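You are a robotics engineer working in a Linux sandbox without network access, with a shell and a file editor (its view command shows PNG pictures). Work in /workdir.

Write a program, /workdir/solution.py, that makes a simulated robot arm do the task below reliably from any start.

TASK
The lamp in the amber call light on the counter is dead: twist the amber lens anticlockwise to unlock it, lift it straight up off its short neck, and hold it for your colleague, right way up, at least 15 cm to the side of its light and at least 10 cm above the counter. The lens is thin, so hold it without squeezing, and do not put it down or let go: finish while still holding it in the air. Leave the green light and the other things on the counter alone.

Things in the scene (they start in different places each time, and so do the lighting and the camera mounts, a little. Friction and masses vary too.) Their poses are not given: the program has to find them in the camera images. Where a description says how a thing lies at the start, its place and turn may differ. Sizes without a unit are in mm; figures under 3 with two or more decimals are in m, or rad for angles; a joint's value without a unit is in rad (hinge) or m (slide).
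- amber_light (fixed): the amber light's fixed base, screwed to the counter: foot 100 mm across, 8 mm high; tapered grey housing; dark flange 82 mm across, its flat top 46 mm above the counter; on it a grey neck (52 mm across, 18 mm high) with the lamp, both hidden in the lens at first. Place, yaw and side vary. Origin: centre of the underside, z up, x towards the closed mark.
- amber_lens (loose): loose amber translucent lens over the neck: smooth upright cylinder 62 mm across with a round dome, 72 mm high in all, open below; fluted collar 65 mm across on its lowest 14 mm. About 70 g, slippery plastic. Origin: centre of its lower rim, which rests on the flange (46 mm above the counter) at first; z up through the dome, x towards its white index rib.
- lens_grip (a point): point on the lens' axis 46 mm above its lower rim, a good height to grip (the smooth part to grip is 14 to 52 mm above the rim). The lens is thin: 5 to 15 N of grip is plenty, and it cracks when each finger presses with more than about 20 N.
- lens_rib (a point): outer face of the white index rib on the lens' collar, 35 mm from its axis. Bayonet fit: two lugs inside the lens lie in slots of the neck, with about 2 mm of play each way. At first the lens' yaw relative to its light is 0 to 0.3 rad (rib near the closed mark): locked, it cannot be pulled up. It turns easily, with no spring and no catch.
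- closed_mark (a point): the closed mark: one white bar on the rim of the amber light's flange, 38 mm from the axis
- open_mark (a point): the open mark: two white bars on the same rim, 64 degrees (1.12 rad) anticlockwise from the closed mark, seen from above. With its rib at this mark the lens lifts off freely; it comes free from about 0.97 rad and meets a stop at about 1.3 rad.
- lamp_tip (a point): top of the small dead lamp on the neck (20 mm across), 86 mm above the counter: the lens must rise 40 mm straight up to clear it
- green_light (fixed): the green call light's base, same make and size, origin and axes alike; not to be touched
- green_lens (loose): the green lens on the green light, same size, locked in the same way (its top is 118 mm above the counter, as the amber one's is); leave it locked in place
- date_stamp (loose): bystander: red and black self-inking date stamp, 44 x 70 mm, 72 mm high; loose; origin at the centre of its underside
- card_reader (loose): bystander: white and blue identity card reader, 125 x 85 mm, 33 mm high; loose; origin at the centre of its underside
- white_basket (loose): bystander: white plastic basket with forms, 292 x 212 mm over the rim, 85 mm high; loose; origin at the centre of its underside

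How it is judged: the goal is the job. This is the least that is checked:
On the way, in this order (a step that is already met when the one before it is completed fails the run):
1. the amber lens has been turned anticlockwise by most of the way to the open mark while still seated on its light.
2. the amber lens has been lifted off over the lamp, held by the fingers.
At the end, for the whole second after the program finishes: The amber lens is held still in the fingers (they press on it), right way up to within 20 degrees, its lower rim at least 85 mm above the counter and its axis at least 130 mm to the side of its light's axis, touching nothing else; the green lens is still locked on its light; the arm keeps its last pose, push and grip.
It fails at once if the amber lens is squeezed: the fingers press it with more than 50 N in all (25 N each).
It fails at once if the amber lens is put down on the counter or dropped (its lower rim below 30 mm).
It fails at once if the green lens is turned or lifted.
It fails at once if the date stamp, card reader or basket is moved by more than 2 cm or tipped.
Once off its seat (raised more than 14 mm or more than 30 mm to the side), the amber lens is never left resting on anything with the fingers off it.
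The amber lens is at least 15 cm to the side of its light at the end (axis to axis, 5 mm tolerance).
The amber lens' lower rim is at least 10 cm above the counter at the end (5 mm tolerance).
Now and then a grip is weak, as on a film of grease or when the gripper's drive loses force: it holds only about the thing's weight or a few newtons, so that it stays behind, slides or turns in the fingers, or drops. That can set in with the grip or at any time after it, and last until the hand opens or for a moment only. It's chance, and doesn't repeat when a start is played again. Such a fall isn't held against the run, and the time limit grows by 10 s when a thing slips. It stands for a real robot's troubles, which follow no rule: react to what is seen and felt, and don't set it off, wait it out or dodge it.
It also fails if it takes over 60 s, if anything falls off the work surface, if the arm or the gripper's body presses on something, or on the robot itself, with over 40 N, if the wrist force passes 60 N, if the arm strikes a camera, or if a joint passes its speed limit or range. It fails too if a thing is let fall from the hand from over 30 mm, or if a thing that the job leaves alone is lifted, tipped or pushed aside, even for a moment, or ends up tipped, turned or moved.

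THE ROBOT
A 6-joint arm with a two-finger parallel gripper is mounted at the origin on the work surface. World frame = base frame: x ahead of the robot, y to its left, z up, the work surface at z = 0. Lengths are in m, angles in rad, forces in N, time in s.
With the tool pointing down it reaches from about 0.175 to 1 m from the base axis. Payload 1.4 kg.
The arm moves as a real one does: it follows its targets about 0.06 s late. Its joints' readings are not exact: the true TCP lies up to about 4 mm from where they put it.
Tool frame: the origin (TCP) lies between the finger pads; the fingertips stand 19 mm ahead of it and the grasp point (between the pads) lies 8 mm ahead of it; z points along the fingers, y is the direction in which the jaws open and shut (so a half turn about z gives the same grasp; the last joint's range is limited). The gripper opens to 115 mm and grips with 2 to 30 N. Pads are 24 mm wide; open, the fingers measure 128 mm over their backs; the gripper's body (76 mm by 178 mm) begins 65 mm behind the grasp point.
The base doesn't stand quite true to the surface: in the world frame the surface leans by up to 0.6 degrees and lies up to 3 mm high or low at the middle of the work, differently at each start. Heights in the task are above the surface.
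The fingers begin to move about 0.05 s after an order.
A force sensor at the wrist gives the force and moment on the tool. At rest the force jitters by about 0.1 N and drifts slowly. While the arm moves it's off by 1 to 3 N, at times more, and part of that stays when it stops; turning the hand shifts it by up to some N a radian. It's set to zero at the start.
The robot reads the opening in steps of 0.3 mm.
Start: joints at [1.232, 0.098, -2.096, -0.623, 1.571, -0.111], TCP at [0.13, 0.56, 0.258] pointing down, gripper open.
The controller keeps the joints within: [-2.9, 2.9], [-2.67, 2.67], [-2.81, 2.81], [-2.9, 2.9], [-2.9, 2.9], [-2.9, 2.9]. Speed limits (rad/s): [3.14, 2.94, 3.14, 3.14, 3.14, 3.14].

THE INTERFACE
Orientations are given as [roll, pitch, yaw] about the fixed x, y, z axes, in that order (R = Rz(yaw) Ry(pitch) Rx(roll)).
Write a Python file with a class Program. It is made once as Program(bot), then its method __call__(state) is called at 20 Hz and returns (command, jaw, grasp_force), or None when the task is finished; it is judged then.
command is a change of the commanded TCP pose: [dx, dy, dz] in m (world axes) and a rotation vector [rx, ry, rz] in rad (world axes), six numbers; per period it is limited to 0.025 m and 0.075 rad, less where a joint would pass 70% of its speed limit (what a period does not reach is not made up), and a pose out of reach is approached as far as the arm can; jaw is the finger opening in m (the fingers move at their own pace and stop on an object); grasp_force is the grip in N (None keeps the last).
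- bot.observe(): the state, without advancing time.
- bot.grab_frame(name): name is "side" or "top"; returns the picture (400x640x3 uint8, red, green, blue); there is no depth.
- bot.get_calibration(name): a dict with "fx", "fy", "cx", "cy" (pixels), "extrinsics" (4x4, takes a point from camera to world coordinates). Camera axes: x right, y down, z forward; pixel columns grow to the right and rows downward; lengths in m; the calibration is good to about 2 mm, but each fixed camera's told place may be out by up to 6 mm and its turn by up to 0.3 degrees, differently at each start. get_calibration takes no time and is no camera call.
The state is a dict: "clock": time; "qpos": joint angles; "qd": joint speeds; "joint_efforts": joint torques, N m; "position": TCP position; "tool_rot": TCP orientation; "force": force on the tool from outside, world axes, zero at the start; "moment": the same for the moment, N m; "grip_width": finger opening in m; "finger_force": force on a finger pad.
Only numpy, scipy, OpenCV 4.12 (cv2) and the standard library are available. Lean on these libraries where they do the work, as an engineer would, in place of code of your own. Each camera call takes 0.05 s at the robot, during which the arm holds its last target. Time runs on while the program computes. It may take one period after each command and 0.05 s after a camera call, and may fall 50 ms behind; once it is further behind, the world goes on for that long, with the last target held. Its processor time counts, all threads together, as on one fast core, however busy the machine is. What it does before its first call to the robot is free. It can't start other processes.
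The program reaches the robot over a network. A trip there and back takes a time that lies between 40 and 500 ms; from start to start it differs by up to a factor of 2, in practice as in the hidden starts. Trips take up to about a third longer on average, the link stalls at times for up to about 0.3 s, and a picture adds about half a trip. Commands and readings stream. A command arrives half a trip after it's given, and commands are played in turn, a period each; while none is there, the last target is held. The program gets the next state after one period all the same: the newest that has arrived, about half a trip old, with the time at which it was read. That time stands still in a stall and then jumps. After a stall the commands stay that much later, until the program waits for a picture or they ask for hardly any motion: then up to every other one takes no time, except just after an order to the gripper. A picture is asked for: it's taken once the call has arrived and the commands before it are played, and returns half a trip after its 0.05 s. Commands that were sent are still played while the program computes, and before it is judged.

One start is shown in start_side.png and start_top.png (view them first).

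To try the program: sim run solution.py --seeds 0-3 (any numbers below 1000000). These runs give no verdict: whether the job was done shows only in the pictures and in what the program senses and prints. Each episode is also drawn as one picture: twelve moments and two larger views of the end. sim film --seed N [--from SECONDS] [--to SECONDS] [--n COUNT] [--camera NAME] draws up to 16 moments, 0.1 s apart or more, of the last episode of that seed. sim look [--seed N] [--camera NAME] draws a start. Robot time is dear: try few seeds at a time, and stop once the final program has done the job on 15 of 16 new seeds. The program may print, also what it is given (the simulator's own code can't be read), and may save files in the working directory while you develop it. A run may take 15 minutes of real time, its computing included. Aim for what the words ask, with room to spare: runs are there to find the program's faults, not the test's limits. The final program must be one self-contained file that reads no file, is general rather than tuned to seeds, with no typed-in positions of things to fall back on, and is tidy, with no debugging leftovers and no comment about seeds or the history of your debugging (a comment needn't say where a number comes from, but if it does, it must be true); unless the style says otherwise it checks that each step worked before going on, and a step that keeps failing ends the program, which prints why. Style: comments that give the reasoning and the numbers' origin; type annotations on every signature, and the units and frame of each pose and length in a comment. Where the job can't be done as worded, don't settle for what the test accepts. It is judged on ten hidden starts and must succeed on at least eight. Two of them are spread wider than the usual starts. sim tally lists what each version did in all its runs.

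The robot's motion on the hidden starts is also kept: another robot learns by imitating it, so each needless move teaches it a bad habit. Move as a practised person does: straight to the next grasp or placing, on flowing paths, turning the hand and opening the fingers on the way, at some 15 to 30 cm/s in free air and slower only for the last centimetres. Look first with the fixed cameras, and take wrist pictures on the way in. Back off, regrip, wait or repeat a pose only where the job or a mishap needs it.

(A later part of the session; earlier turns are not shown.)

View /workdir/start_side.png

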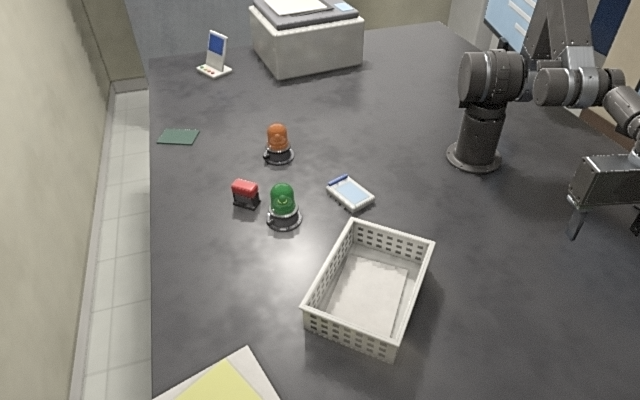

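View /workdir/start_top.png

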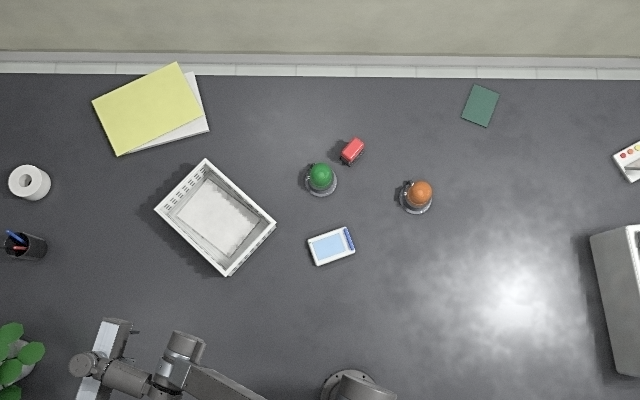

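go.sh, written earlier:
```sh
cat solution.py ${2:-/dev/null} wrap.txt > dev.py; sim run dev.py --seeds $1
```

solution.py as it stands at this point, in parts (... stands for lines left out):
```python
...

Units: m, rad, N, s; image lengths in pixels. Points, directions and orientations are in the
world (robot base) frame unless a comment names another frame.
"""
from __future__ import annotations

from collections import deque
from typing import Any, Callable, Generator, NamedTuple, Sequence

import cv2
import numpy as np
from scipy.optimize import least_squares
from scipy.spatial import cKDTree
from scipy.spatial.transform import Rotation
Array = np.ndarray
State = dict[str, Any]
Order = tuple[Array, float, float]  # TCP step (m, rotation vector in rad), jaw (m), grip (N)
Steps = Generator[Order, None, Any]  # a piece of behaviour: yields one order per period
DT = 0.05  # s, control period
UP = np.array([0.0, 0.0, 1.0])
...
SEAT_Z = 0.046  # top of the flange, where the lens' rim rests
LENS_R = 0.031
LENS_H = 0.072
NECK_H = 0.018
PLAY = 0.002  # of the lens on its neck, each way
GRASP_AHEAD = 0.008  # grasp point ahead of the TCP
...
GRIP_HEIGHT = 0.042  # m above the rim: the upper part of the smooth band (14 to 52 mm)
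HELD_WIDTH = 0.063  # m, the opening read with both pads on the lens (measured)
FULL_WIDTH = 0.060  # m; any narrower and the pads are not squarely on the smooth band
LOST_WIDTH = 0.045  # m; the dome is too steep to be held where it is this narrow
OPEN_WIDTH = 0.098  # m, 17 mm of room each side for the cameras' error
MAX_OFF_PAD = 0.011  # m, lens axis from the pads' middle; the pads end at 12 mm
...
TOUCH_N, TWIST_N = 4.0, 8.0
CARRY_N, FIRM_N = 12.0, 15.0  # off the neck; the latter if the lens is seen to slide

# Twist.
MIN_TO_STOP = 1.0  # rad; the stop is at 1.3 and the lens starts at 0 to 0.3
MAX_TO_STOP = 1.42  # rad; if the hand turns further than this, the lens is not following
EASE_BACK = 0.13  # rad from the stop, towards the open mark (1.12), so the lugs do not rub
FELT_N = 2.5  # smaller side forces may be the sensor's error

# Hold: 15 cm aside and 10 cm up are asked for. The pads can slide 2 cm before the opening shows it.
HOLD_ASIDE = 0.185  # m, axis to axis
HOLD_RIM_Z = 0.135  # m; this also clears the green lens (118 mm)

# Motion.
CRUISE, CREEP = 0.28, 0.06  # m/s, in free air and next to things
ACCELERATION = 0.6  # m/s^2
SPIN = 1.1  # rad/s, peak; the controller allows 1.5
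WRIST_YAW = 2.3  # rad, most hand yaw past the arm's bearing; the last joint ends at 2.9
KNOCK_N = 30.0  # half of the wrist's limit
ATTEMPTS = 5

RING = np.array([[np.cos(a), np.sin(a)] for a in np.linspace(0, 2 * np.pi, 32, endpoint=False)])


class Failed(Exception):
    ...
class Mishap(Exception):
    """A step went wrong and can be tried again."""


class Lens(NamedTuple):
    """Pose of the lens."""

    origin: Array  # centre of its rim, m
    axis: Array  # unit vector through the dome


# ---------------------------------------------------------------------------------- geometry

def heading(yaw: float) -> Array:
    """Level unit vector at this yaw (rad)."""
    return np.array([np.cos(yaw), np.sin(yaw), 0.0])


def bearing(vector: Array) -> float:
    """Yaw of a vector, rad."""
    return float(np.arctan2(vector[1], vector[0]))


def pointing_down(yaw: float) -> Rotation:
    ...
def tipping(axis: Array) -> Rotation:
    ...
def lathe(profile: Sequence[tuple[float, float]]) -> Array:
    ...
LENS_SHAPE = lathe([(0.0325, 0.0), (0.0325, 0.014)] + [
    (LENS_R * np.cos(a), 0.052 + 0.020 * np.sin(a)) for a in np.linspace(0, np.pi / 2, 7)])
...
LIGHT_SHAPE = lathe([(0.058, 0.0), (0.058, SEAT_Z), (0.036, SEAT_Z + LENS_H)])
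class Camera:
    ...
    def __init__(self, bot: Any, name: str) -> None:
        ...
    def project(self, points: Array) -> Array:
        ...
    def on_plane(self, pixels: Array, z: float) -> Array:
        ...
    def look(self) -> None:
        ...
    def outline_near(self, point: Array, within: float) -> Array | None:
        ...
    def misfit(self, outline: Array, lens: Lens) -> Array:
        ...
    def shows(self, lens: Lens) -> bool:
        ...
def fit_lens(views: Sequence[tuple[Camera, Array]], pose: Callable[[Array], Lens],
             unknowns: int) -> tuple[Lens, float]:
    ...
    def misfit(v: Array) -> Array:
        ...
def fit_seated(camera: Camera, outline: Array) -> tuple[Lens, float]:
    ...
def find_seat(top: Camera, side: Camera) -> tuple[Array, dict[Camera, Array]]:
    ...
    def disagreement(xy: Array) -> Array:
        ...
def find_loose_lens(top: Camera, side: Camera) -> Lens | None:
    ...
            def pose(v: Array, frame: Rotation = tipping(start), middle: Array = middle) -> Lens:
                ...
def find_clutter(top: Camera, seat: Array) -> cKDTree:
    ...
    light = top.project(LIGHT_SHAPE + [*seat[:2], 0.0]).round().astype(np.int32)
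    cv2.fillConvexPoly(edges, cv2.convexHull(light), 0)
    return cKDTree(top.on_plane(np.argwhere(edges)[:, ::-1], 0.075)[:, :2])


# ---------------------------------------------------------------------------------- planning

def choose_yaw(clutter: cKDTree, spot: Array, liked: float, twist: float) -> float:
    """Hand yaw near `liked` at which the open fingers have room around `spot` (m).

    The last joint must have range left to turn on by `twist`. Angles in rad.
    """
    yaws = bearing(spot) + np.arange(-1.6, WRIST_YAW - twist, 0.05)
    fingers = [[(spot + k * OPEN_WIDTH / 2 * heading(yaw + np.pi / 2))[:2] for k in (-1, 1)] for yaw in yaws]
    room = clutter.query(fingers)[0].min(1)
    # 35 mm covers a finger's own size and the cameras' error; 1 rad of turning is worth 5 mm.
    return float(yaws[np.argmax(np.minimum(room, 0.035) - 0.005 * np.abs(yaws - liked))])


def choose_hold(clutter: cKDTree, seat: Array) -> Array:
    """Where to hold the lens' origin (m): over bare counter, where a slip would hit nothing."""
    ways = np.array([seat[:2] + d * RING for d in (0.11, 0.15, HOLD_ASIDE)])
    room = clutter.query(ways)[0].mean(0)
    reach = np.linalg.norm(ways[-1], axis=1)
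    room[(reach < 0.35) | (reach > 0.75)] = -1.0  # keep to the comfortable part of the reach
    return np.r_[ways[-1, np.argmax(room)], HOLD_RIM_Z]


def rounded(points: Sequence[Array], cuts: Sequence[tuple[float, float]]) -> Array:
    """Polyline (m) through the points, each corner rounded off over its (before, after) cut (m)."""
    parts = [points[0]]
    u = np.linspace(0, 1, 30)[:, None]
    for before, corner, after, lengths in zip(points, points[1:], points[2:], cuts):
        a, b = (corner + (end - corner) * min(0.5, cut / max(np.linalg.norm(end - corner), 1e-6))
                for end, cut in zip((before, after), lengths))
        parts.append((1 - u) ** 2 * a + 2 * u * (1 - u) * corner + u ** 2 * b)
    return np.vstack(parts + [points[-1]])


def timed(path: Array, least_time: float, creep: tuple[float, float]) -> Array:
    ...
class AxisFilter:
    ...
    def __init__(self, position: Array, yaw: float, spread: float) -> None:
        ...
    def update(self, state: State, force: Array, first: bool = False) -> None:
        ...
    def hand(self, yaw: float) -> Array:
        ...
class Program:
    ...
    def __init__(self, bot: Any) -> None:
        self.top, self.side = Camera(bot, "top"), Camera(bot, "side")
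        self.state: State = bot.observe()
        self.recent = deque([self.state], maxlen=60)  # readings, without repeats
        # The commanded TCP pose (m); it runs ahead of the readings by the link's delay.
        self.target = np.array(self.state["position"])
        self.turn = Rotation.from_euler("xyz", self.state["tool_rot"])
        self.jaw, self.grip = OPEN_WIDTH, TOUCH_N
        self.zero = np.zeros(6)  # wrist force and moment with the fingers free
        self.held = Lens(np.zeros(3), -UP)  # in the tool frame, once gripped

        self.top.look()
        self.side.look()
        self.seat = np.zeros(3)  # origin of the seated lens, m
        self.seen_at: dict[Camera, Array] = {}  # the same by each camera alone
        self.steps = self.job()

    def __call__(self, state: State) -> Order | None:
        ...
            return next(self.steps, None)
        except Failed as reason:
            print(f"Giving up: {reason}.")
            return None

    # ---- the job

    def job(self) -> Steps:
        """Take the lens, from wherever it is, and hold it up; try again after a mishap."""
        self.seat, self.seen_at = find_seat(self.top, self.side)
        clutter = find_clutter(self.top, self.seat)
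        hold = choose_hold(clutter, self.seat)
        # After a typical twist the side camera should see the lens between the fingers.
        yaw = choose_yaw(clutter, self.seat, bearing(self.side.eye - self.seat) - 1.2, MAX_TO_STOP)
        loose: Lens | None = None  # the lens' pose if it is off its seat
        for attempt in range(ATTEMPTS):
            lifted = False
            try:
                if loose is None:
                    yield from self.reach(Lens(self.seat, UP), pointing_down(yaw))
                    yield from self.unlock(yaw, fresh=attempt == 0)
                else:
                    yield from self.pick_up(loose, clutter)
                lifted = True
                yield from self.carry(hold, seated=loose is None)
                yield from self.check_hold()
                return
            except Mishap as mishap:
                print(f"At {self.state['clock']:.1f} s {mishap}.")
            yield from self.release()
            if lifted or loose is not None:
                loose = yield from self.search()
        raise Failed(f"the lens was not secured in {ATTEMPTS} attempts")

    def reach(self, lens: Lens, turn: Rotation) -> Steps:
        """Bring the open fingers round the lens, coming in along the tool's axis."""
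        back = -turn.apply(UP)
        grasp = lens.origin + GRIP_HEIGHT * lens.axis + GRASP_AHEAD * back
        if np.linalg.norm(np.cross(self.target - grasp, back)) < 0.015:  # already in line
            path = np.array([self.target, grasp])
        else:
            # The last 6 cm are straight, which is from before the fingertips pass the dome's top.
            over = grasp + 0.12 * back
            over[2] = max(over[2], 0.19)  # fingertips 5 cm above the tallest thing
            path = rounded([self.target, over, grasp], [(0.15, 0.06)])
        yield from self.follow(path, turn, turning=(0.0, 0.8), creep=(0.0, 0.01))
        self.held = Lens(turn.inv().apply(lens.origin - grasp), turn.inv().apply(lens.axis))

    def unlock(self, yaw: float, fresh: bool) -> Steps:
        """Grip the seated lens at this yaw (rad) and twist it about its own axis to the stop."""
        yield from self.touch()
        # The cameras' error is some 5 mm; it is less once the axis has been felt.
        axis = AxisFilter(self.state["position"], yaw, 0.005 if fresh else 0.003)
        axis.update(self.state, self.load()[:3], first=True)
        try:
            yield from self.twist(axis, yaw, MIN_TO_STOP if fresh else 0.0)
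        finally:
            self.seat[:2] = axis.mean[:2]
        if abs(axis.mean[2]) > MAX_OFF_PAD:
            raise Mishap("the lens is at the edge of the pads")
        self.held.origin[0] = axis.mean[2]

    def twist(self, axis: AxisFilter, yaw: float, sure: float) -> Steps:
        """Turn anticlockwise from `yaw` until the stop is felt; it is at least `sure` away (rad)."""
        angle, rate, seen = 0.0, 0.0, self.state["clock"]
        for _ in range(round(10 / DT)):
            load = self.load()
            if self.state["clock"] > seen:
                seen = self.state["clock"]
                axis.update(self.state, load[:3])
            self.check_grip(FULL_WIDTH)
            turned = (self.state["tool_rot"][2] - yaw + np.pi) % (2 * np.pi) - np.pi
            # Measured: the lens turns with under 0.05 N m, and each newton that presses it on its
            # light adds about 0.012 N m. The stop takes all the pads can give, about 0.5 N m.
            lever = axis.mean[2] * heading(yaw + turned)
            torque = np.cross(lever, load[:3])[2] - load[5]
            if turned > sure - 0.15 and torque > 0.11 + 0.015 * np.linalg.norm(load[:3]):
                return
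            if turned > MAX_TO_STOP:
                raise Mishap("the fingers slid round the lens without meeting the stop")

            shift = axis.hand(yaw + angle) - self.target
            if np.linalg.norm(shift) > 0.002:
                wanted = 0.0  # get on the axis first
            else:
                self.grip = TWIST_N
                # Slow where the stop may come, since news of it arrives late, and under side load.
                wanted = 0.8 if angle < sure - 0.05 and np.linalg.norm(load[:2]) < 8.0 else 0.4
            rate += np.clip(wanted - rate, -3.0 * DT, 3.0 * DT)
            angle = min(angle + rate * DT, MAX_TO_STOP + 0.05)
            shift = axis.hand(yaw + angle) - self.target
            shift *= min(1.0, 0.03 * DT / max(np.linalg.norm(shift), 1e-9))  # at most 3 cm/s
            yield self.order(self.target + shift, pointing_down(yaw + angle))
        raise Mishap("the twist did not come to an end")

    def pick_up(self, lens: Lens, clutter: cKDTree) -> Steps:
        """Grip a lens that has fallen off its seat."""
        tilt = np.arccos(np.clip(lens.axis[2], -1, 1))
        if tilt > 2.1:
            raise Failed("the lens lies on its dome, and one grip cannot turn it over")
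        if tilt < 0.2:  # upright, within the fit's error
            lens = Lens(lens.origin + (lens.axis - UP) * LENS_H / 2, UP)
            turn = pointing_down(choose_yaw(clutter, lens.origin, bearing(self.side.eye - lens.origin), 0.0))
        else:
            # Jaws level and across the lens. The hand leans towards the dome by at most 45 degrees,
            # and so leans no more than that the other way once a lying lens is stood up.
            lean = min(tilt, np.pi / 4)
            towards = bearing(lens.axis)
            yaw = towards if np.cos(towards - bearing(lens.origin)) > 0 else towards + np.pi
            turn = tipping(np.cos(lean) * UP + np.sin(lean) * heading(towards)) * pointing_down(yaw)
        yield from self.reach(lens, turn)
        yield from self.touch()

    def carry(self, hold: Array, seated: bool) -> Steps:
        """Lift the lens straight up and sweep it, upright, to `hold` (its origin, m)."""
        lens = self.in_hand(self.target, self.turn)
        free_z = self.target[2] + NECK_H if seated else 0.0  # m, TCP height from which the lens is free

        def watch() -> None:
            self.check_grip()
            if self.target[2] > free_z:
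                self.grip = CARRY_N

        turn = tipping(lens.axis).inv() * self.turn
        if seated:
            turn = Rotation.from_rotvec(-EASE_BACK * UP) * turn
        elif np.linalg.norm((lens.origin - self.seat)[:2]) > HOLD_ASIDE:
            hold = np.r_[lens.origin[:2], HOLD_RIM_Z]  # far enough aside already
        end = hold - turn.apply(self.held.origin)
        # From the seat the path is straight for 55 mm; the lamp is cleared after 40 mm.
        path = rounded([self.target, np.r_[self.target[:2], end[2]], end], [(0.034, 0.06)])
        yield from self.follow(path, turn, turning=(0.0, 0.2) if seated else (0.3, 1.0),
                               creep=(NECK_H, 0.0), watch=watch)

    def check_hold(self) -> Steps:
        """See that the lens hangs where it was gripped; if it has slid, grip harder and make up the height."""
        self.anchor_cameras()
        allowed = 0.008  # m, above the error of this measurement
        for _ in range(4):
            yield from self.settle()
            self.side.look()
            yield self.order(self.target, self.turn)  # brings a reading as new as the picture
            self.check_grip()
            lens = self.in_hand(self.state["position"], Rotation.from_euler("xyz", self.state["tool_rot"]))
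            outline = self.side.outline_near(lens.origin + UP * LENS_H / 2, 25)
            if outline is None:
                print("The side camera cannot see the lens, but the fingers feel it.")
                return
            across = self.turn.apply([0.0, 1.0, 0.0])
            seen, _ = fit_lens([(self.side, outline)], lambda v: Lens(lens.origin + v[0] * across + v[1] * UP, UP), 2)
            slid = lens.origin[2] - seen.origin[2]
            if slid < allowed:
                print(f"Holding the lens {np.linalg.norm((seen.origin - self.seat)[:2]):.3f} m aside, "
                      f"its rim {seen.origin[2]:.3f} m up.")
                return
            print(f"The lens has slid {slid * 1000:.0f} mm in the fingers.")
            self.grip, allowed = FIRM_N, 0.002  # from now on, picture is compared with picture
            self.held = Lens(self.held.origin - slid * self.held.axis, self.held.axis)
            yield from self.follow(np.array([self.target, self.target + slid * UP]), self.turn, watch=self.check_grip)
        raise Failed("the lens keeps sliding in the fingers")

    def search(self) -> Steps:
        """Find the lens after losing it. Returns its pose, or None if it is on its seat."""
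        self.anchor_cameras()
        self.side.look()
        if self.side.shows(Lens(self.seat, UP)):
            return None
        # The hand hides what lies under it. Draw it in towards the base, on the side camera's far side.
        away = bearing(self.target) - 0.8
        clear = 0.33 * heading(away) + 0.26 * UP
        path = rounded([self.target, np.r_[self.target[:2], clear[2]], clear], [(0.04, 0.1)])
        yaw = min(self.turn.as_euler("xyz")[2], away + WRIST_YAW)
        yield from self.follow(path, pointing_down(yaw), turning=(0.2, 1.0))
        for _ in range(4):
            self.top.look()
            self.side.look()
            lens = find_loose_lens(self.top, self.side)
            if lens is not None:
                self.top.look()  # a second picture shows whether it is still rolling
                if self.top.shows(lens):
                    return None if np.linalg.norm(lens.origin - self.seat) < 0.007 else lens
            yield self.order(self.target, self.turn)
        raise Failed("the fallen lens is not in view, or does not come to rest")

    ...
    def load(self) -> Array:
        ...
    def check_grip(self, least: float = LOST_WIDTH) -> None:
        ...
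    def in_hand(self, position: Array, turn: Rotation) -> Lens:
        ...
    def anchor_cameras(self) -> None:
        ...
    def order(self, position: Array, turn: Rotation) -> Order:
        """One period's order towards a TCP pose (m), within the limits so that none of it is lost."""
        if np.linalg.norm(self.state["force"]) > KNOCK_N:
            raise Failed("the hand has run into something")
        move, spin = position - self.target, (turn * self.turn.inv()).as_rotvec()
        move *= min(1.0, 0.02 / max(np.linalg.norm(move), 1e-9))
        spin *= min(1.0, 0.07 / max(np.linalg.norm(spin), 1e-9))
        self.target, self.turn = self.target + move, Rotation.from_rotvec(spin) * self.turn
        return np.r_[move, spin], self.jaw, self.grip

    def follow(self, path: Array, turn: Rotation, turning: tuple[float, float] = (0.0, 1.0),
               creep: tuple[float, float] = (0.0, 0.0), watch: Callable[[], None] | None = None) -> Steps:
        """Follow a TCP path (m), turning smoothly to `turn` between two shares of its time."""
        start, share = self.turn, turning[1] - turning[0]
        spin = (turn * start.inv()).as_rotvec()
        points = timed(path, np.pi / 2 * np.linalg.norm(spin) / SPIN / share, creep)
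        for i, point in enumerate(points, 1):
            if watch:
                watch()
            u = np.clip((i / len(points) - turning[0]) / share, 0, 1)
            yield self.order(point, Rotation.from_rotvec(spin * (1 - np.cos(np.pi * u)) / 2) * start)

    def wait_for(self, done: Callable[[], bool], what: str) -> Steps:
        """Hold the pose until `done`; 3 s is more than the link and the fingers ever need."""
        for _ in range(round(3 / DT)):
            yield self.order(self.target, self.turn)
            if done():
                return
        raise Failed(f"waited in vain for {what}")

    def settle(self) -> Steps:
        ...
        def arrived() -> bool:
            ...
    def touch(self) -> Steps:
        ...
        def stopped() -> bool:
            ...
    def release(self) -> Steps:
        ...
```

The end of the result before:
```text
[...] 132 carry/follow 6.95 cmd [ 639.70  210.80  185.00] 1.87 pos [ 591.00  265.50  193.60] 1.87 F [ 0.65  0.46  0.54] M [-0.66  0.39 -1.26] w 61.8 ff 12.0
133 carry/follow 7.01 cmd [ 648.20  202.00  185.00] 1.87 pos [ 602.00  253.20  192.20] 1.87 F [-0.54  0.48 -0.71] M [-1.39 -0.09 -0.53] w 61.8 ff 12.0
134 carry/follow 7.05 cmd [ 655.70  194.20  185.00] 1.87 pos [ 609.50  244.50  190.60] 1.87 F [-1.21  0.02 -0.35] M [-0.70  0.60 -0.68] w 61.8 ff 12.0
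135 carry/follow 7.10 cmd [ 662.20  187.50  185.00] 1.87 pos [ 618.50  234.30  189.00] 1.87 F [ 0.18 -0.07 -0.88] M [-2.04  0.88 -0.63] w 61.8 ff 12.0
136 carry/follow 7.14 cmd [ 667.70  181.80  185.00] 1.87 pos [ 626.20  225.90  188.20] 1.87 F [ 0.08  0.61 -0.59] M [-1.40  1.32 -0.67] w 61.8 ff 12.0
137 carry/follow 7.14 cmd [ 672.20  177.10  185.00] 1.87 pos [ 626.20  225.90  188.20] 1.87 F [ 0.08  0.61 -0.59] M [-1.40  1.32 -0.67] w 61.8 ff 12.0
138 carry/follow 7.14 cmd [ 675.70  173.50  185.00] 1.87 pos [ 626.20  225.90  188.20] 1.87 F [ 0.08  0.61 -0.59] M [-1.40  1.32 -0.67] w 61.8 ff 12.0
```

```bash
cd /workdir; python3 - <<'E'
s=open('solution.py').read()
def rep(a,b,n=1):
    global s
    assert s.count(a)==n,(a,s.count(a))
    s=s.replace(a,b)
a=s.index("            # Jaws level and across"); b=s.index("            turn = tipping(np.cos(lean)")
s=s[:a]+'''            # Jaws level and across the lens. The hand leans towards the dome by up to 45 degrees,
            # which leaves as much the other way once a lying lens is stood up. Leaning towards
            # the base lowers the forearm among the things on the counter: only 20 degrees there.
            towards = bearing(lens.axis)
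            outwards = np.cos(towards - bearing(lens.origin))
            lean = min(tilt, np.radians(45 + 25 * min(outwards, 0.0)))
            yaw = towards if outwards > 0 else towards + np.pi
'''+s[b:]
a=s.index("def choose_hold"); b=s.index("def rounded")
s=s[:a]+'''def choose_hold(clutter: cKDTree, seat: Array, farthest: float) -> Array:
    """Where to hold the lens' origin (m), at most `farthest` (m) from the base.

    The way there is over bare counter, so that a slip hits nothing, and rather inwards than
    outwards, so that a fallen lens does not roll off the far edge.
    """
    ways = np.array([seat[:2] + d * RING for d in (0.11, 0.15, HOLD_ASIDE)])
    reach = np.linalg.norm(ways[-1], axis=1)
    merit = np.minimum(clutter.query(ways)[0], 0.15).mean(0) - 0.1 * reach
    merit -= np.maximum(reach - farthest, 0.0) + np.maximum(NEAREST - reach, 0.0)
    return np.r_[ways[-1, np.argmax(merit)], HOLD_RIM_Z]


'''+s[b:]
rep('''    """Where to hold the lens' origin (m), at most `farthest` (m) from the base.''','''    """Where to hold the lens' origin (m), if possible within `farthest` (m) of the base.''')
rep('''(118 mm)
''','''(118 mm)
NEAREST, FARTHEST, FARTHEST_LEANING = 0.35, 0.75, 0.6  # m from the base: comfortable reach
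''')
rep('''        hold = choose_hold(clutter, self.seat)
''','')
rep("self.carry(hold, seated=loose is None)","self.carry(clutter, seated=loose is None)")
rep('''    def carry(self, hold: Array, seated: bool) -> Steps:
        """Lift the lens straight up and sweep it, upright, to `hold` (its origin, m)."""''','''    def carry(self, clutter: cKDTree, seated: bool) -> Steps:
        """Lift the lens straight up and sweep it aside, upright."""''')
rep('''        if seated:
            turn = Rotation.from_rotvec(-EASE_BACK * UP) * turn
        elif np.linalg.norm((lens.origin - self.seat)[:2]) > HOLD_ASIDE:
            hold = np.r_[lens.origin[:2], HOLD_RIM_Z]  # far enough aside already
''','''        farthest = FARTHEST if lens.axis[2] > 0.9 else FARTHEST_LEANING
        hold = choose_hold(clutter, self.seat, farthest)
        if seated:
            turn = Rotation.from_rotvec(-EASE_BACK * UP) * turn
        elif (np.linalg.norm((lens.origin - self.seat)[:2]) > HOLD_ASIDE
              and NEAREST < np.linalg.norm(lens.origin[:2]) < farthest):
            hold = np.r_[lens.origin[:2], HOLD_RIM_Z]  # far enough aside already
''')
rep("KNOCK_N = 30.0  # half of the wrist's limit","KNOCK_N = 40.0  # two thirds of the wrist's limit")
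rep('''without meeting the stop")
''','''without meeting the stop")
            if np.linalg.norm(load[:3]) > BINDING_N:
                raise Mishap("the lens binds on its neck")
''')
rep("may be the sensor's error\n","may be the sensor's error\nBINDING_N = 25.0  # more than a twist under correction has needed (measured: up to 18 N)\n")
open('solution.py','w').write(s)
E
bash go.sh 15-17 inj_top.txt | tee out.txt
```

```text
seed 15: ran (22.02 s, 0.06 s of it while the program computed)
  peaks (forces smoothed over 0.04 s; joint_speed as a share of its limit): {'wrist_N': 8.89, 'joint_speed': 0.46}
  printed:
    At 7.7 s the lens is not between the pads.
    The lens has slid 15 mm in the fingers.
    Holding the lens 0.187 m aside, its rim 0.135 m up.
    /workdir/data/d1799218296991397967.pkl
seed 16: stopped at 17.97 s: the force at the wrist passed 60 N (17.97 s, 0.08 s of it while the program computed)
  peaks (forces smoothed over 0.04 s; joint_speed as a share of its limit): {'wrist_N': 62.63, 'joint_speed': 0.27}
  printed:
    At 9.1 s the lens is not between the pads.
seed 17: ran (21.69 s)
  peaks (forces smoothed over 0.04 s; joint_speed as a share of its limit): {'wrist_N': 6.92, 'joint_speed': 0.55}
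  printed:
    At 8.2 s the lens is not between the pads.
    Holding the lens 0.162 m aside, its rim 0.164 m up.
    /workdir/data/d1799218297104279396.pkl
seed 15 drawn, picture: /workdir/pics/film_27_15.png
seed 16 drawn, picture: /workdir/pics/film_27_16.png
seed 17 drawn, picture: /workdir/pics/film_27_17.png
3 run
```

View /workdir/pics/film_27_16.png

View /workdir/pics/film_27_15.png

View /workdir/pics/film_27_17.png

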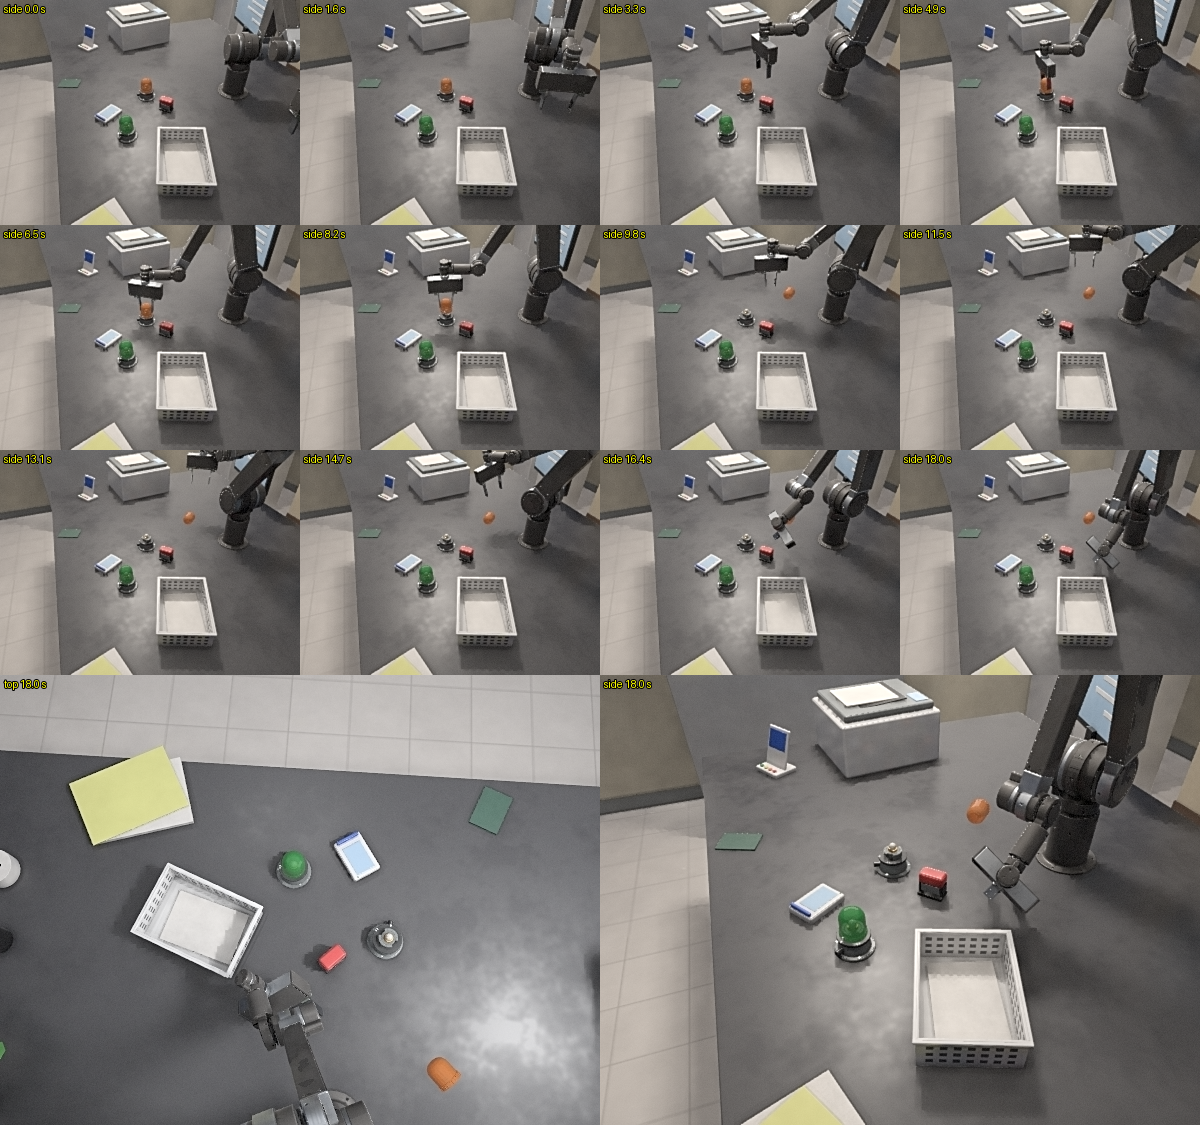

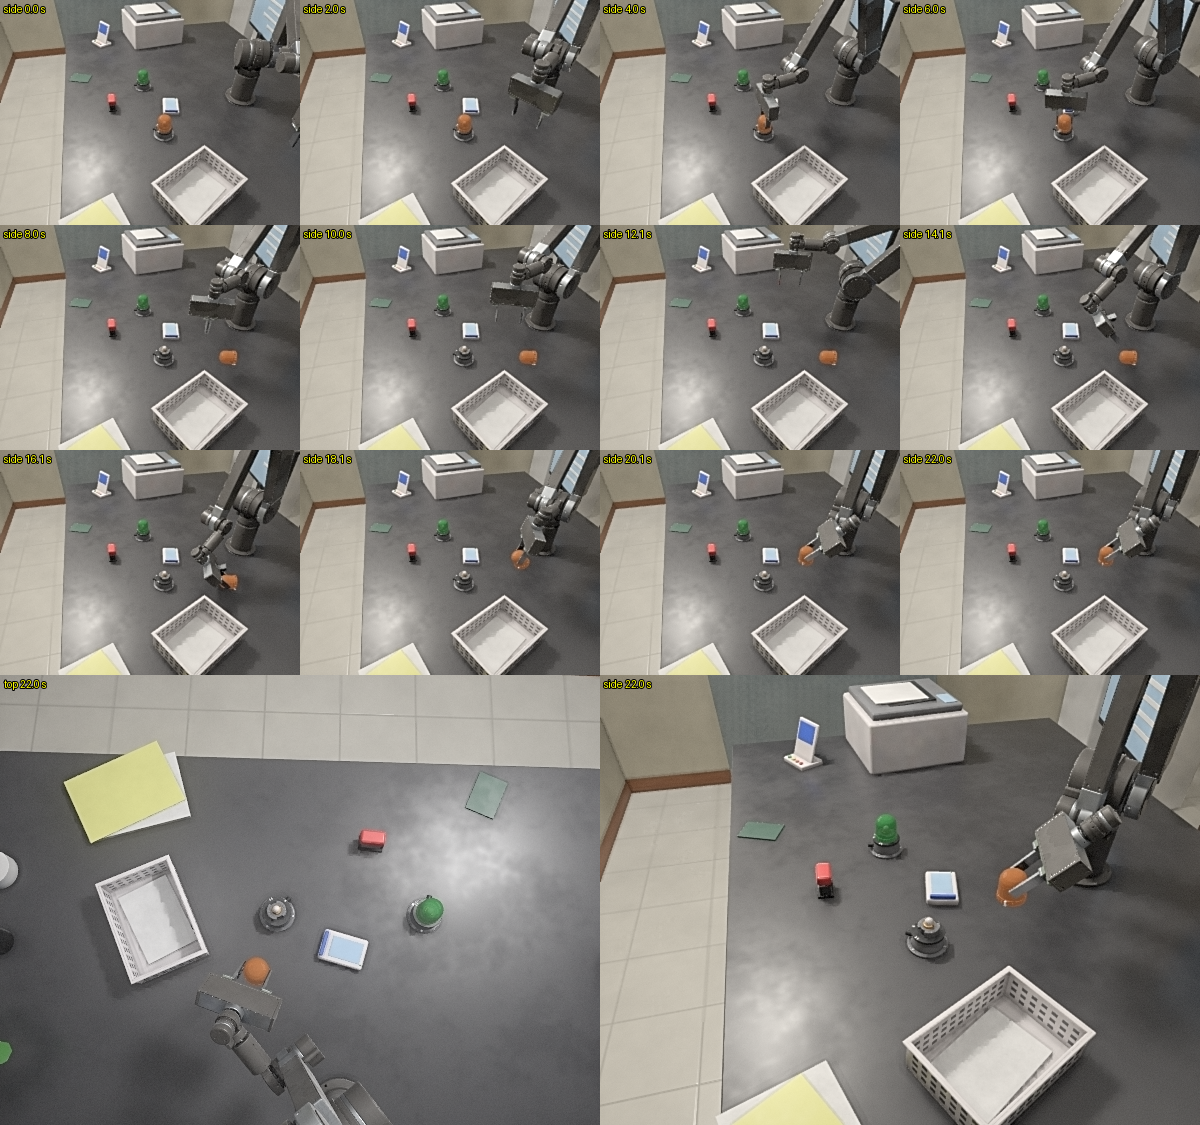

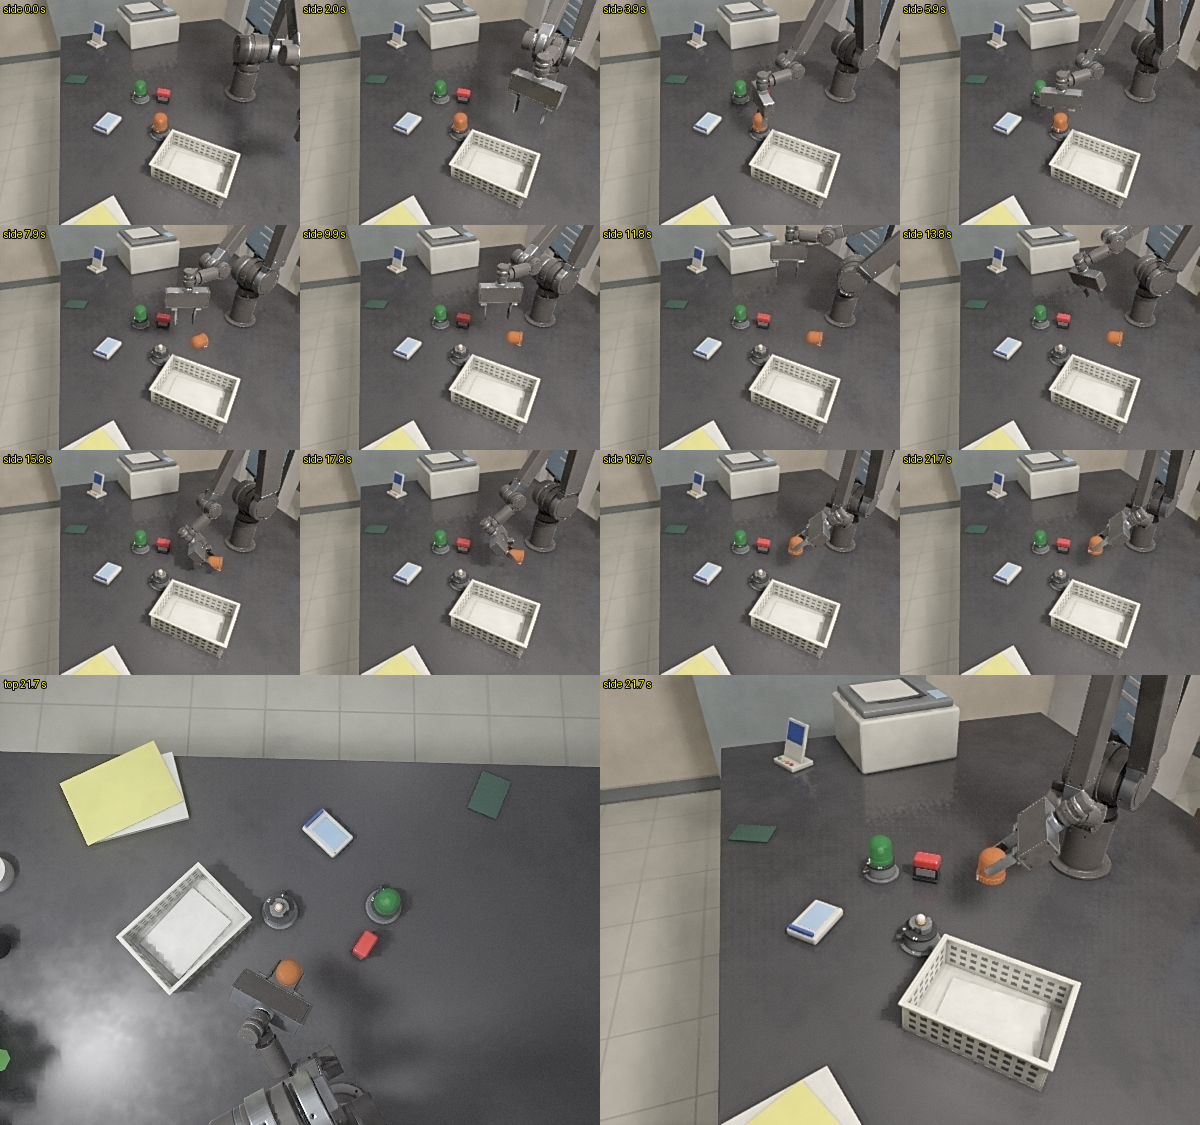

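```bash
cd /workdir; cat > fk.py <<'E'
import glob,pickle,numpy as np
from scipy.optimize import least_squares
from scipy.spatial.transform import Rotation as R
np.set_printoptions(precision=3,suppress=True,linewidth=200)
Q=[];P=[];O=[]
for f in sorted(glob.glob('data/d*.pkl')):
    for l in pickle.load(open(f,'rb')).get('log',[])[::8]: Q.append(l['qpos']);P.append(l['position']);O.append(l['tool_rot'])
Q=np.array(Q);P=np.array(P);O=R.from_euler('xyz',O); print(len(Q),Q.min(0),Q.max(0))
def fk(x,Q):
    ax=x[:18].reshape(6,3); ax=ax/np.linalg.norm(ax,axis=1)[:,None]; pt=x[18:36].reshape(6,3)
    p=np.tile(x[36:39],(len(Q),1)); r=R.from_rotvec(np.tile(x[39:42],(len(Q),1)))
    for j in range(5,-1,-1):
        e=R.from_rotvec((Q[:,j]-Q0[j])[:,None]*ax[j]); p=e.apply(p-pt[j])+pt[j]; r=e*r
    return p,r
Q0=Q[0].copy(); Q0[0]=0; Q0[5]=0
def res(x):
    p,r=fk(x,Q); return np.r_[(p-P).ravel(),.3*(r*O.inv()).as_rotvec().ravel(),1e-4*(x-x0)]
best=None
for s in(1,-1):
  for s5 in (1,-1):
    x0=np.r_[0,0,1, 0,s,0, 0,-s,0, 0,s,0, s5,0,0, 0,0,-1, 0,0,0, 0,0,.2, 0,0,.7, .4,0,.5, .57,.06,.5, .57,.06,.3, .57,.06,.257, np.pi,0,0].astype(float)
    r=least_squares(res,x0,max_nfev=30)
    if best is None or r.cost<best.cost:best=r
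print(best.cost,best.x.reshape(-1,3),Q0); pickle.dump((best.x,Q0),open('fk.pkl','wb'))
E
python3 fk.py; sim film --seed 16 --from 13 --to 18 --n 12 --camera top
```

```text
685 [-1.739 -0.661 -2.804 -2.044  0.945 -2.9  ] [ 1.232  0.591 -1.698 -0.048  2.301  0.917]
6.406136171040304e-11 [[-0.     0.     1.   ]
 [ 0.     1.     0.   ]
 [-0.    -1.    -0.   ]
 [ 0.     1.    -0.   ]
 [ 1.     0.    -0.   ]
 [-0.     0.    -1.   ]
 [-0.     0.    -0.   ]
 [-0.     0.     0.277]
 [ 0.042  0.     0.709]
 [ 0.403 -0.     0.45 ]
 [ 0.57   0.064  0.45 ]
 [ 0.571  0.064  0.3  ]
 [ 0.571  0.064  0.257]
 [ 3.142 -0.    -0.001]] [ 0.     0.098 -2.096 -0.622  1.571  0.   ]
picture: /workdir/pics/part_0_16.png
```

```bash
cd /workdir; python3 - <<'E'
s=open('solution.py').read()
def rep(a,b,n=1):
    global s
    assert s.count(a)==n,(a,s.count(a))
    s=s.replace(a,b)
def cut(a,b,new):
    global s
    i=s.index(a); j=s.index(b,i); s=s[:i]+new+s[j:]
rep("NEAREST, FARTHEST, FARTHEST_LEANING = 0.35, 0.75, 0.6  # m from the base: comfortable reach\n","")
rep("WRIST_YAW = 2.3  # rad, most hand yaw past the arm's bearing; the last joint ends at 2.9\n","WRIST_YAW = 2.3  # rad, most hand yaw past the arm's bearing; the last joint ends at 2.9\n")
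rep("from typing import Any, Callable, Generator, NamedTuple, Sequence","from typing import Any, Callable, Generator, Iterable, NamedTuple, Sequence")
rep('''    axis: Array  # unit vector through the dome
''','''    axis: Array  # unit vector through the dome


class Move(NamedTuple):
    """TCP poses, one per period."""

    points: Array  # m
    turns: Rotation
''')
cut("def choose_yaw","def rounded",'''def upright_grasps(clutter: cKDTree, spot: Array, liked: float, twist: float) -> list[Rotation]:
    """Hand orientations for an upright lens at `spot` (m), best first.

    Best is room for the open fingers, then a yaw near `liked`. All leave the last joint the
    range to turn on by `twist`. Angles in rad.
    """
    yaws = bearing(spot) + np.arange(-1.6, WRIST_YAW - twist, 0.05)
    fingers = [[(spot + k * OPEN_WIDTH / 2 * heading(yaw + np.pi / 2))[:2] for k in (-1, 1)] for yaw in yaws]
    room = clutter.query(fingers)[0].min(1)
    # 35 mm covers a finger's own size and the cameras' error; 1 rad of turning is worth 5 mm.
    merit = np.minimum(room, 0.035) - 0.005 * np.abs(yaws - liked)
    return [pointing_down(yaw) for yaw in yaws[np.argsort(-merit)]]


def leaning_grasps(towards: float, leans: Sequence[float], spot: Array) -> list[Rotation]:
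    """Hand orientations with level jaws, leaning by each of `leans` to the yaw `towards` (rad).

    Of the two half turns, the one that is kinder to the last joint at `spot` (m) comes first.
    """
    yaws = sorted((towards, towards + np.pi), key=lambda yaw: -np.cos(yaw - bearing(spot)))
    return [Rotation.from_rotvec(lean * heading(towards + np.pi / 2)) * pointing_down(yaw)
            for lean in leans for yaw in yaws]


def hold_places(clutter: cKDTree, seat: Array) -> list[Array]:
    """Places for the held lens' origin (m), best first.

    Best is a way over bare counter, so that a slip hits nothing, to the middle of the reach
    (0.55 m), so that a fallen lens can be picked up again.
    """
    ways = np.array([seat[:2] + d * RING for d in (0.11, 0.15, HOLD_ASIDE)])
    merit = np.minimum(clutter.query(ways)[0], 0.15).mean(0)
    merit -= 0.2 * np.abs(np.linalg.norm(ways[-1], axis=1) - 0.55)
    return [np.r_[xy, HOLD_RIM_Z] for xy in ways[-1, np.argsort(-merit)]]


def within_reach(move: Move) -> bool:
    """Whether the arm can follow a move; the controller would silently drop what it cannot.

    The lengths (m) were fitted to the robot's own joint and TCP readings.
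    """
    tool_x, tool_z = move.turns.apply([1.0, 0.0, 0.0]), move.turns.apply(UP)
    wrist = move.points - 0.193 * tool_z
    radius = np.maximum(np.hypot(wrist[:, 0], wrist[:, 1]), 0.064)
    base = np.arctan2(wrist[:, 1], wrist[:, 0]) - np.arcsin(0.064 / radius)
    sideways = np.c_[-np.sin(base), np.cos(base), np.zeros_like(base)]  # normal of the arm's plane
    link = np.cross(tool_z, sideways)  # from the forearm's end to the wrist
    link /= np.linalg.norm(link, axis=1, keepdims=True)
    forearm_end = wrist - 0.168 * link - 0.064 * sideways
    stretch = np.linalg.norm(forearm_end - 0.277 * UP, axis=1)  # from the shoulder
    return bool(
        np.all((stretch > 0.155) & (stretch < 0.85))  # the elbow allows 0.145 to 0.878
        and np.all(np.sum(link * tool_x, axis=1) > np.cos(2.8))  # the last joint ends at 2.9 rad
        and np.all(forearm_end[:, 2] > 0.17))  # keeps the forearm above the green lens


def first_reachable(moves: Iterable[Move], what: str) -> Move:
    """The first of these moves that the arm can follow."""
    for move in moves:
        if within_reach(move):
            return move
    raise Failed(f"{what} is out of reach")


''')
cut("    def job(self)","    def unlock(",'''    def job(self) -> Steps:
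        """Take the lens, from wherever it is, and hold it up; try again after a mishap."""
        self.seat, self.seen_at = find_seat(self.top, self.side)
        clutter = find_clutter(self.top, self.seat)
        # After a typical twist (1.2 rad) the side camera should see the lens between the fingers.
        grasps = upright_grasps(clutter, self.seat, bearing(self.side.eye - self.seat) - 1.2, MAX_TO_STOP)
        loose: Lens | None = None  # the lens' pose if it is off its seat
        for attempt in range(ATTEMPTS):
            lifted = False
            try:
                if loose is None:
                    yield from self.reach(Lens(self.seat, UP), grasps)
                    yield from self.unlock(fresh=attempt == 0)
                else:
                    yield from self.pick_up(loose, clutter)
                lifted = True
                yield from self.carry(clutter, seated=loose is None)
                yield from self.check_hold()
                return
            except Mishap as mishap:
                print(f"At {self.state['clock']:.1f} s {mishap}.")
            yield from self.release()
            if lifted or loose is not None:
                loose = yield from self.search()
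        raise Failed(f"the lens was not secured in {ATTEMPTS} attempts")

    def reach(self, lens: Lens, grasps: Sequence[Rotation]) -> Steps:
        """Bring the open fingers round the lens, in the first of `grasps` that the arm can reach."""
        def approach(turn: Rotation) -> Move:
            back = -turn.apply(UP)
            grasp = lens.origin + GRIP_HEIGHT * lens.axis + GRASP_AHEAD * back
            if np.linalg.norm(np.cross(self.target - grasp, back)) < 0.015:  # already in line
                return self.plan(np.array([self.target, grasp]), turn)
            # The last 6 cm are straight, which is from before the fingertips pass the dome's top.
            over = grasp + 0.12 * back
            over[2] = max(over[2], 0.19)  # fingertips 5 cm above the tallest thing
            path = rounded([self.target, over, grasp], [(0.15, 0.06)])
            return self.plan(path, turn, turning=(0.0, 0.8), creep=(0.0, 0.01))

        yield from self.follow(first_reachable(map(approach, grasps), "the lens"))
        to_tool = self.turn.inv()
        self.held = Lens(to_tool.apply(lens.origin - self.target), to_tool.apply(lens.axis))

''')
rep('''    def unlock(self, yaw: float, fresh: bool) -> Steps:
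        """Grip the seated lens at this yaw (rad) and twist it about its own axis to the stop."""
        yield from self.touch()
''','''    def unlock(self, fresh: bool) -> Steps:
        """Grip the seated lens, `fresh` if not yet touched, and twist it about its own axis to the stop."""
        yield from self.touch()
        yaw = self.turn.as_euler("xyz")[2]
''')
cut("        if tilt < 0.2:  # upright","    def check_hold",'''        if tilt < 0.2:  # upright, within the fit's error
            lens = Lens(lens.origin + (lens.axis - UP) * LENS_H / 2, UP)
            grasps = upright_grasps(clutter, lens.origin, bearing(self.side.eye - lens.origin), 0.0)
            # Close to the base, only a hand that leans outwards gets down to the counter.
            grasps += leaning_grasps(bearing(lens.origin), (0.35, 0.7), lens.origin)
        else:
            # Leaning halfway towards the dome leaves the least lean once the lens is stood up.
            grasps = leaning_grasps(bearing(lens.axis), tilt * np.array([0.5, 0.35, 0.2, 0.05]), lens.origin)
        yield from self.reach(lens, grasps)
        yield from self.touch()

    def carry(self, clutter: cKDTree, seated: bool) -> Steps:
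        """Lift the lens straight up and sweep it aside, upright."""
        lens = self.in_hand(self.target, self.turn)
        turn = tipping(lens.axis).inv() * self.turn
        places = hold_places(clutter, self.seat)
        if seated:
            turn = Rotation.from_rotvec(-EASE_BACK * UP) * turn
        elif np.linalg.norm((lens.origin - self.seat)[:2]) > HOLD_ASIDE:  # far enough aside already
            places.insert(0, np.r_[lens.origin[:2], HOLD_RIM_Z])
        free_z = self.target[2] + NECK_H if seated else 0.0  # m, TCP height from which the lens is free

        def sweep(place: Array) -> Move:
            end = place - turn.apply(self.held.origin)
            # From the seat the path is straight for 55 mm; the lamp is cleared after 40 mm.
            path = rounded([self.target, np.r_[self.target[:2], end[2]], end], [(0.034, 0.06)])
            return self.plan(path, turn, turning=(0.0, 0.2) if seated else (0.3, 1.0), creep=(NECK_H, 0.0))

        def watch() -> None:
            self.check_grip()
            if self.target[2] > free_z:
                self.grip = CARRY_N

        yield from self.follow(first_reachable(map(sweep, places), "every place to hold the lens"), watch)

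''')
rep('''            across = self.turn.apply([0.0, 1.0, 0.0])
''','''            across = heading(bearing(lens.origin - self.side.eye) + np.pi / 2)  # across the line of sight
''')
rep('''            yield from self.follow(np.array([self.target, self.target + slid * UP]), self.turn, watch=self.check_grip)
''','''            rise = self.plan(np.array([self.target, self.target + slid * UP]), self.turn)
            yield from self.follow(rise, self.check_grip)
''')
rep('''        yield from self.follow(path, pointing_down(yaw), turning=(0.2, 1.0))
''','''        moves = (self.plan(path, pointing_down(y), turning=(0.2, 1.0)) for y in (yaw, away))
        yield from self.follow(first_reachable(moves, "the pose for looking"))
''')
rep("clear = 0.33 * heading(away)","clear = 0.36 * heading(away)")
cut("    def follow(self","    def wait_for",'''    def plan(self, path: Array, turn: Rotation, turning: tuple[float, float] = (0.0, 1.0),
             creep: tuple[float, float] = (0.0, 0.0)) -> Move:
        """Time a TCP path (m; `creep` as in timed), easing to `turn` between two shares of its time."""
        spin, share = (turn * self.turn.inv()).as_rotvec(), turning[1] - turning[0]
        points = timed(path, np.pi / 2 * np.linalg.norm(spin) / SPIN / share, creep)
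        u = np.clip((np.arange(1, len(points) + 1) / len(points) - turning[0]) / share, 0, 1)
        return Move(points, Rotation.from_rotvec(np.outer((1 - np.cos(np.pi * u)) / 2, spin)) * self.turn)

    def follow(self, move: Move, watch: Callable[[], None] = lambda: None) -> Steps:
        """Play a move, calling `watch` before each step."""
        for point, turn in zip(move.points, move.turns):
            watch()
            yield self.order(point, turn)

''')
rep('''            raise Failed("the hand has run into something")
''','''            raise Failed("the hand has run into something")
        self.trail.append(self.target)
        if np.linalg.norm(np.array(self.trail) - self.state["position"], axis=1).min() > 0.03:
            raise Failed("the arm is not following its path")
''')
rep('''        self.jaw, self.grip = OPEN_WIDTH, TOUCH_N
''','''        self.trail: deque[Array] = deque(maxlen=60)  # its positions over the last 3 s
        self.jaw, self.grip = OPEN_WIDTH, TOUCH_N
''')
open('solution.py','w').write(s)
E
cat > offline.py <<'E'
# planning only: no simulator
import solution as S,glob,pickle,numpy as np,collections,time
from scipy.spatial.transform import Rotation as R
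# reach check against logged joints
bad=0
for f in sorted(glob.glob('data/d*.pkl')):
    L=pickle.load(open(f,'rb')).get('log')
    if not L: continue
    Q=np.array([l['qpos'] for l in L]); ok=S.within_reach(S.Move(np.array([l['position'] for l in L]),R.from_euler('xyz',[l['tool_rot'] for l in L])))
    if not ok or Q[:,2].min()<-2.7: print(f,ok,Q[:,2].min().round(2),Q[:,5].min().round(2))
d=pickle.load(open(sorted(glob.glob('data/d*.pkl'))[5],'rb'))
class B:
    def get_calibration(s,n): return d[n+'_cal']
    def grab_frame(s,n): return d[n]
    def observe(s): return d['log'][0]
rng=np.random.default_rng(0); C=collections.Counter(); worst=0
def play(p,g):
    for c in g: p.state=dict(p.state,position=p.target.copy(),grip_width=.063)
for i in range(200):
    p=S.Program(B()); p.seat=np.array([rng.uniform(.36,.74),rng.uniform(-.4,.42),.046]); cl=S.find_clutter(p.top,p.seat)
    try:
        play(p,p.reach(S.Lens(p.seat,S.UP),S.upright_grasps(cl,p.seat,S.bearing(p.side.eye-p.seat)-1.2,1.42)))
        p.turn=R.from_rotvec([0,0,1.47])*p.turn; t=time.process_time(); g=p.carry(cl,True); next(g); worst=max(worst,time.process_time()-t); play(p,g); C['seated ok']+=1
    except S.Failed as e: C['seated '+str(e)]+=1; print(p.seat); continue
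    o=p.target+np.r_[rng.normal(0,.07,2),0]; lying=i%2
    lens=S.Lens(np.r_[o[:2],.032*lying],S.heading(rng.uniform(0,7)) if lying else S.UP)
    a=S.bearing(p.target)-.8; p.target=.36*S.heading(a)+.26*S.UP; p.turn=S.pointing_down(min(p.turn.as_euler('xyz')[2],a+2.3)); p.state=dict(p.state,position=p.target); p.touch=lambda:iter(())
    try: play(p,p.pick_up(lens,cl)); play(p,p.carry(cl,False)); C[f'{lying} ok']+=1
    except S.Failed as e: C[f'{lying} {e}']+=1
print(C,worst)
E
python3 offline.py
```

```text
data/d1799218296991397967.pkl True -2.73 -1.57
data/d1799218296991402287.pkl False -2.62 -2.9
data/d1799218297104279396.pkl False -2.81 -1.93
Counter({'seated ok': 200, '0 ok': 100, '1 ok': 97, '1 the lens is out of reach': 2, '1 every place to hold the lens is out of reach': 1}) 0.005240782999999638
```

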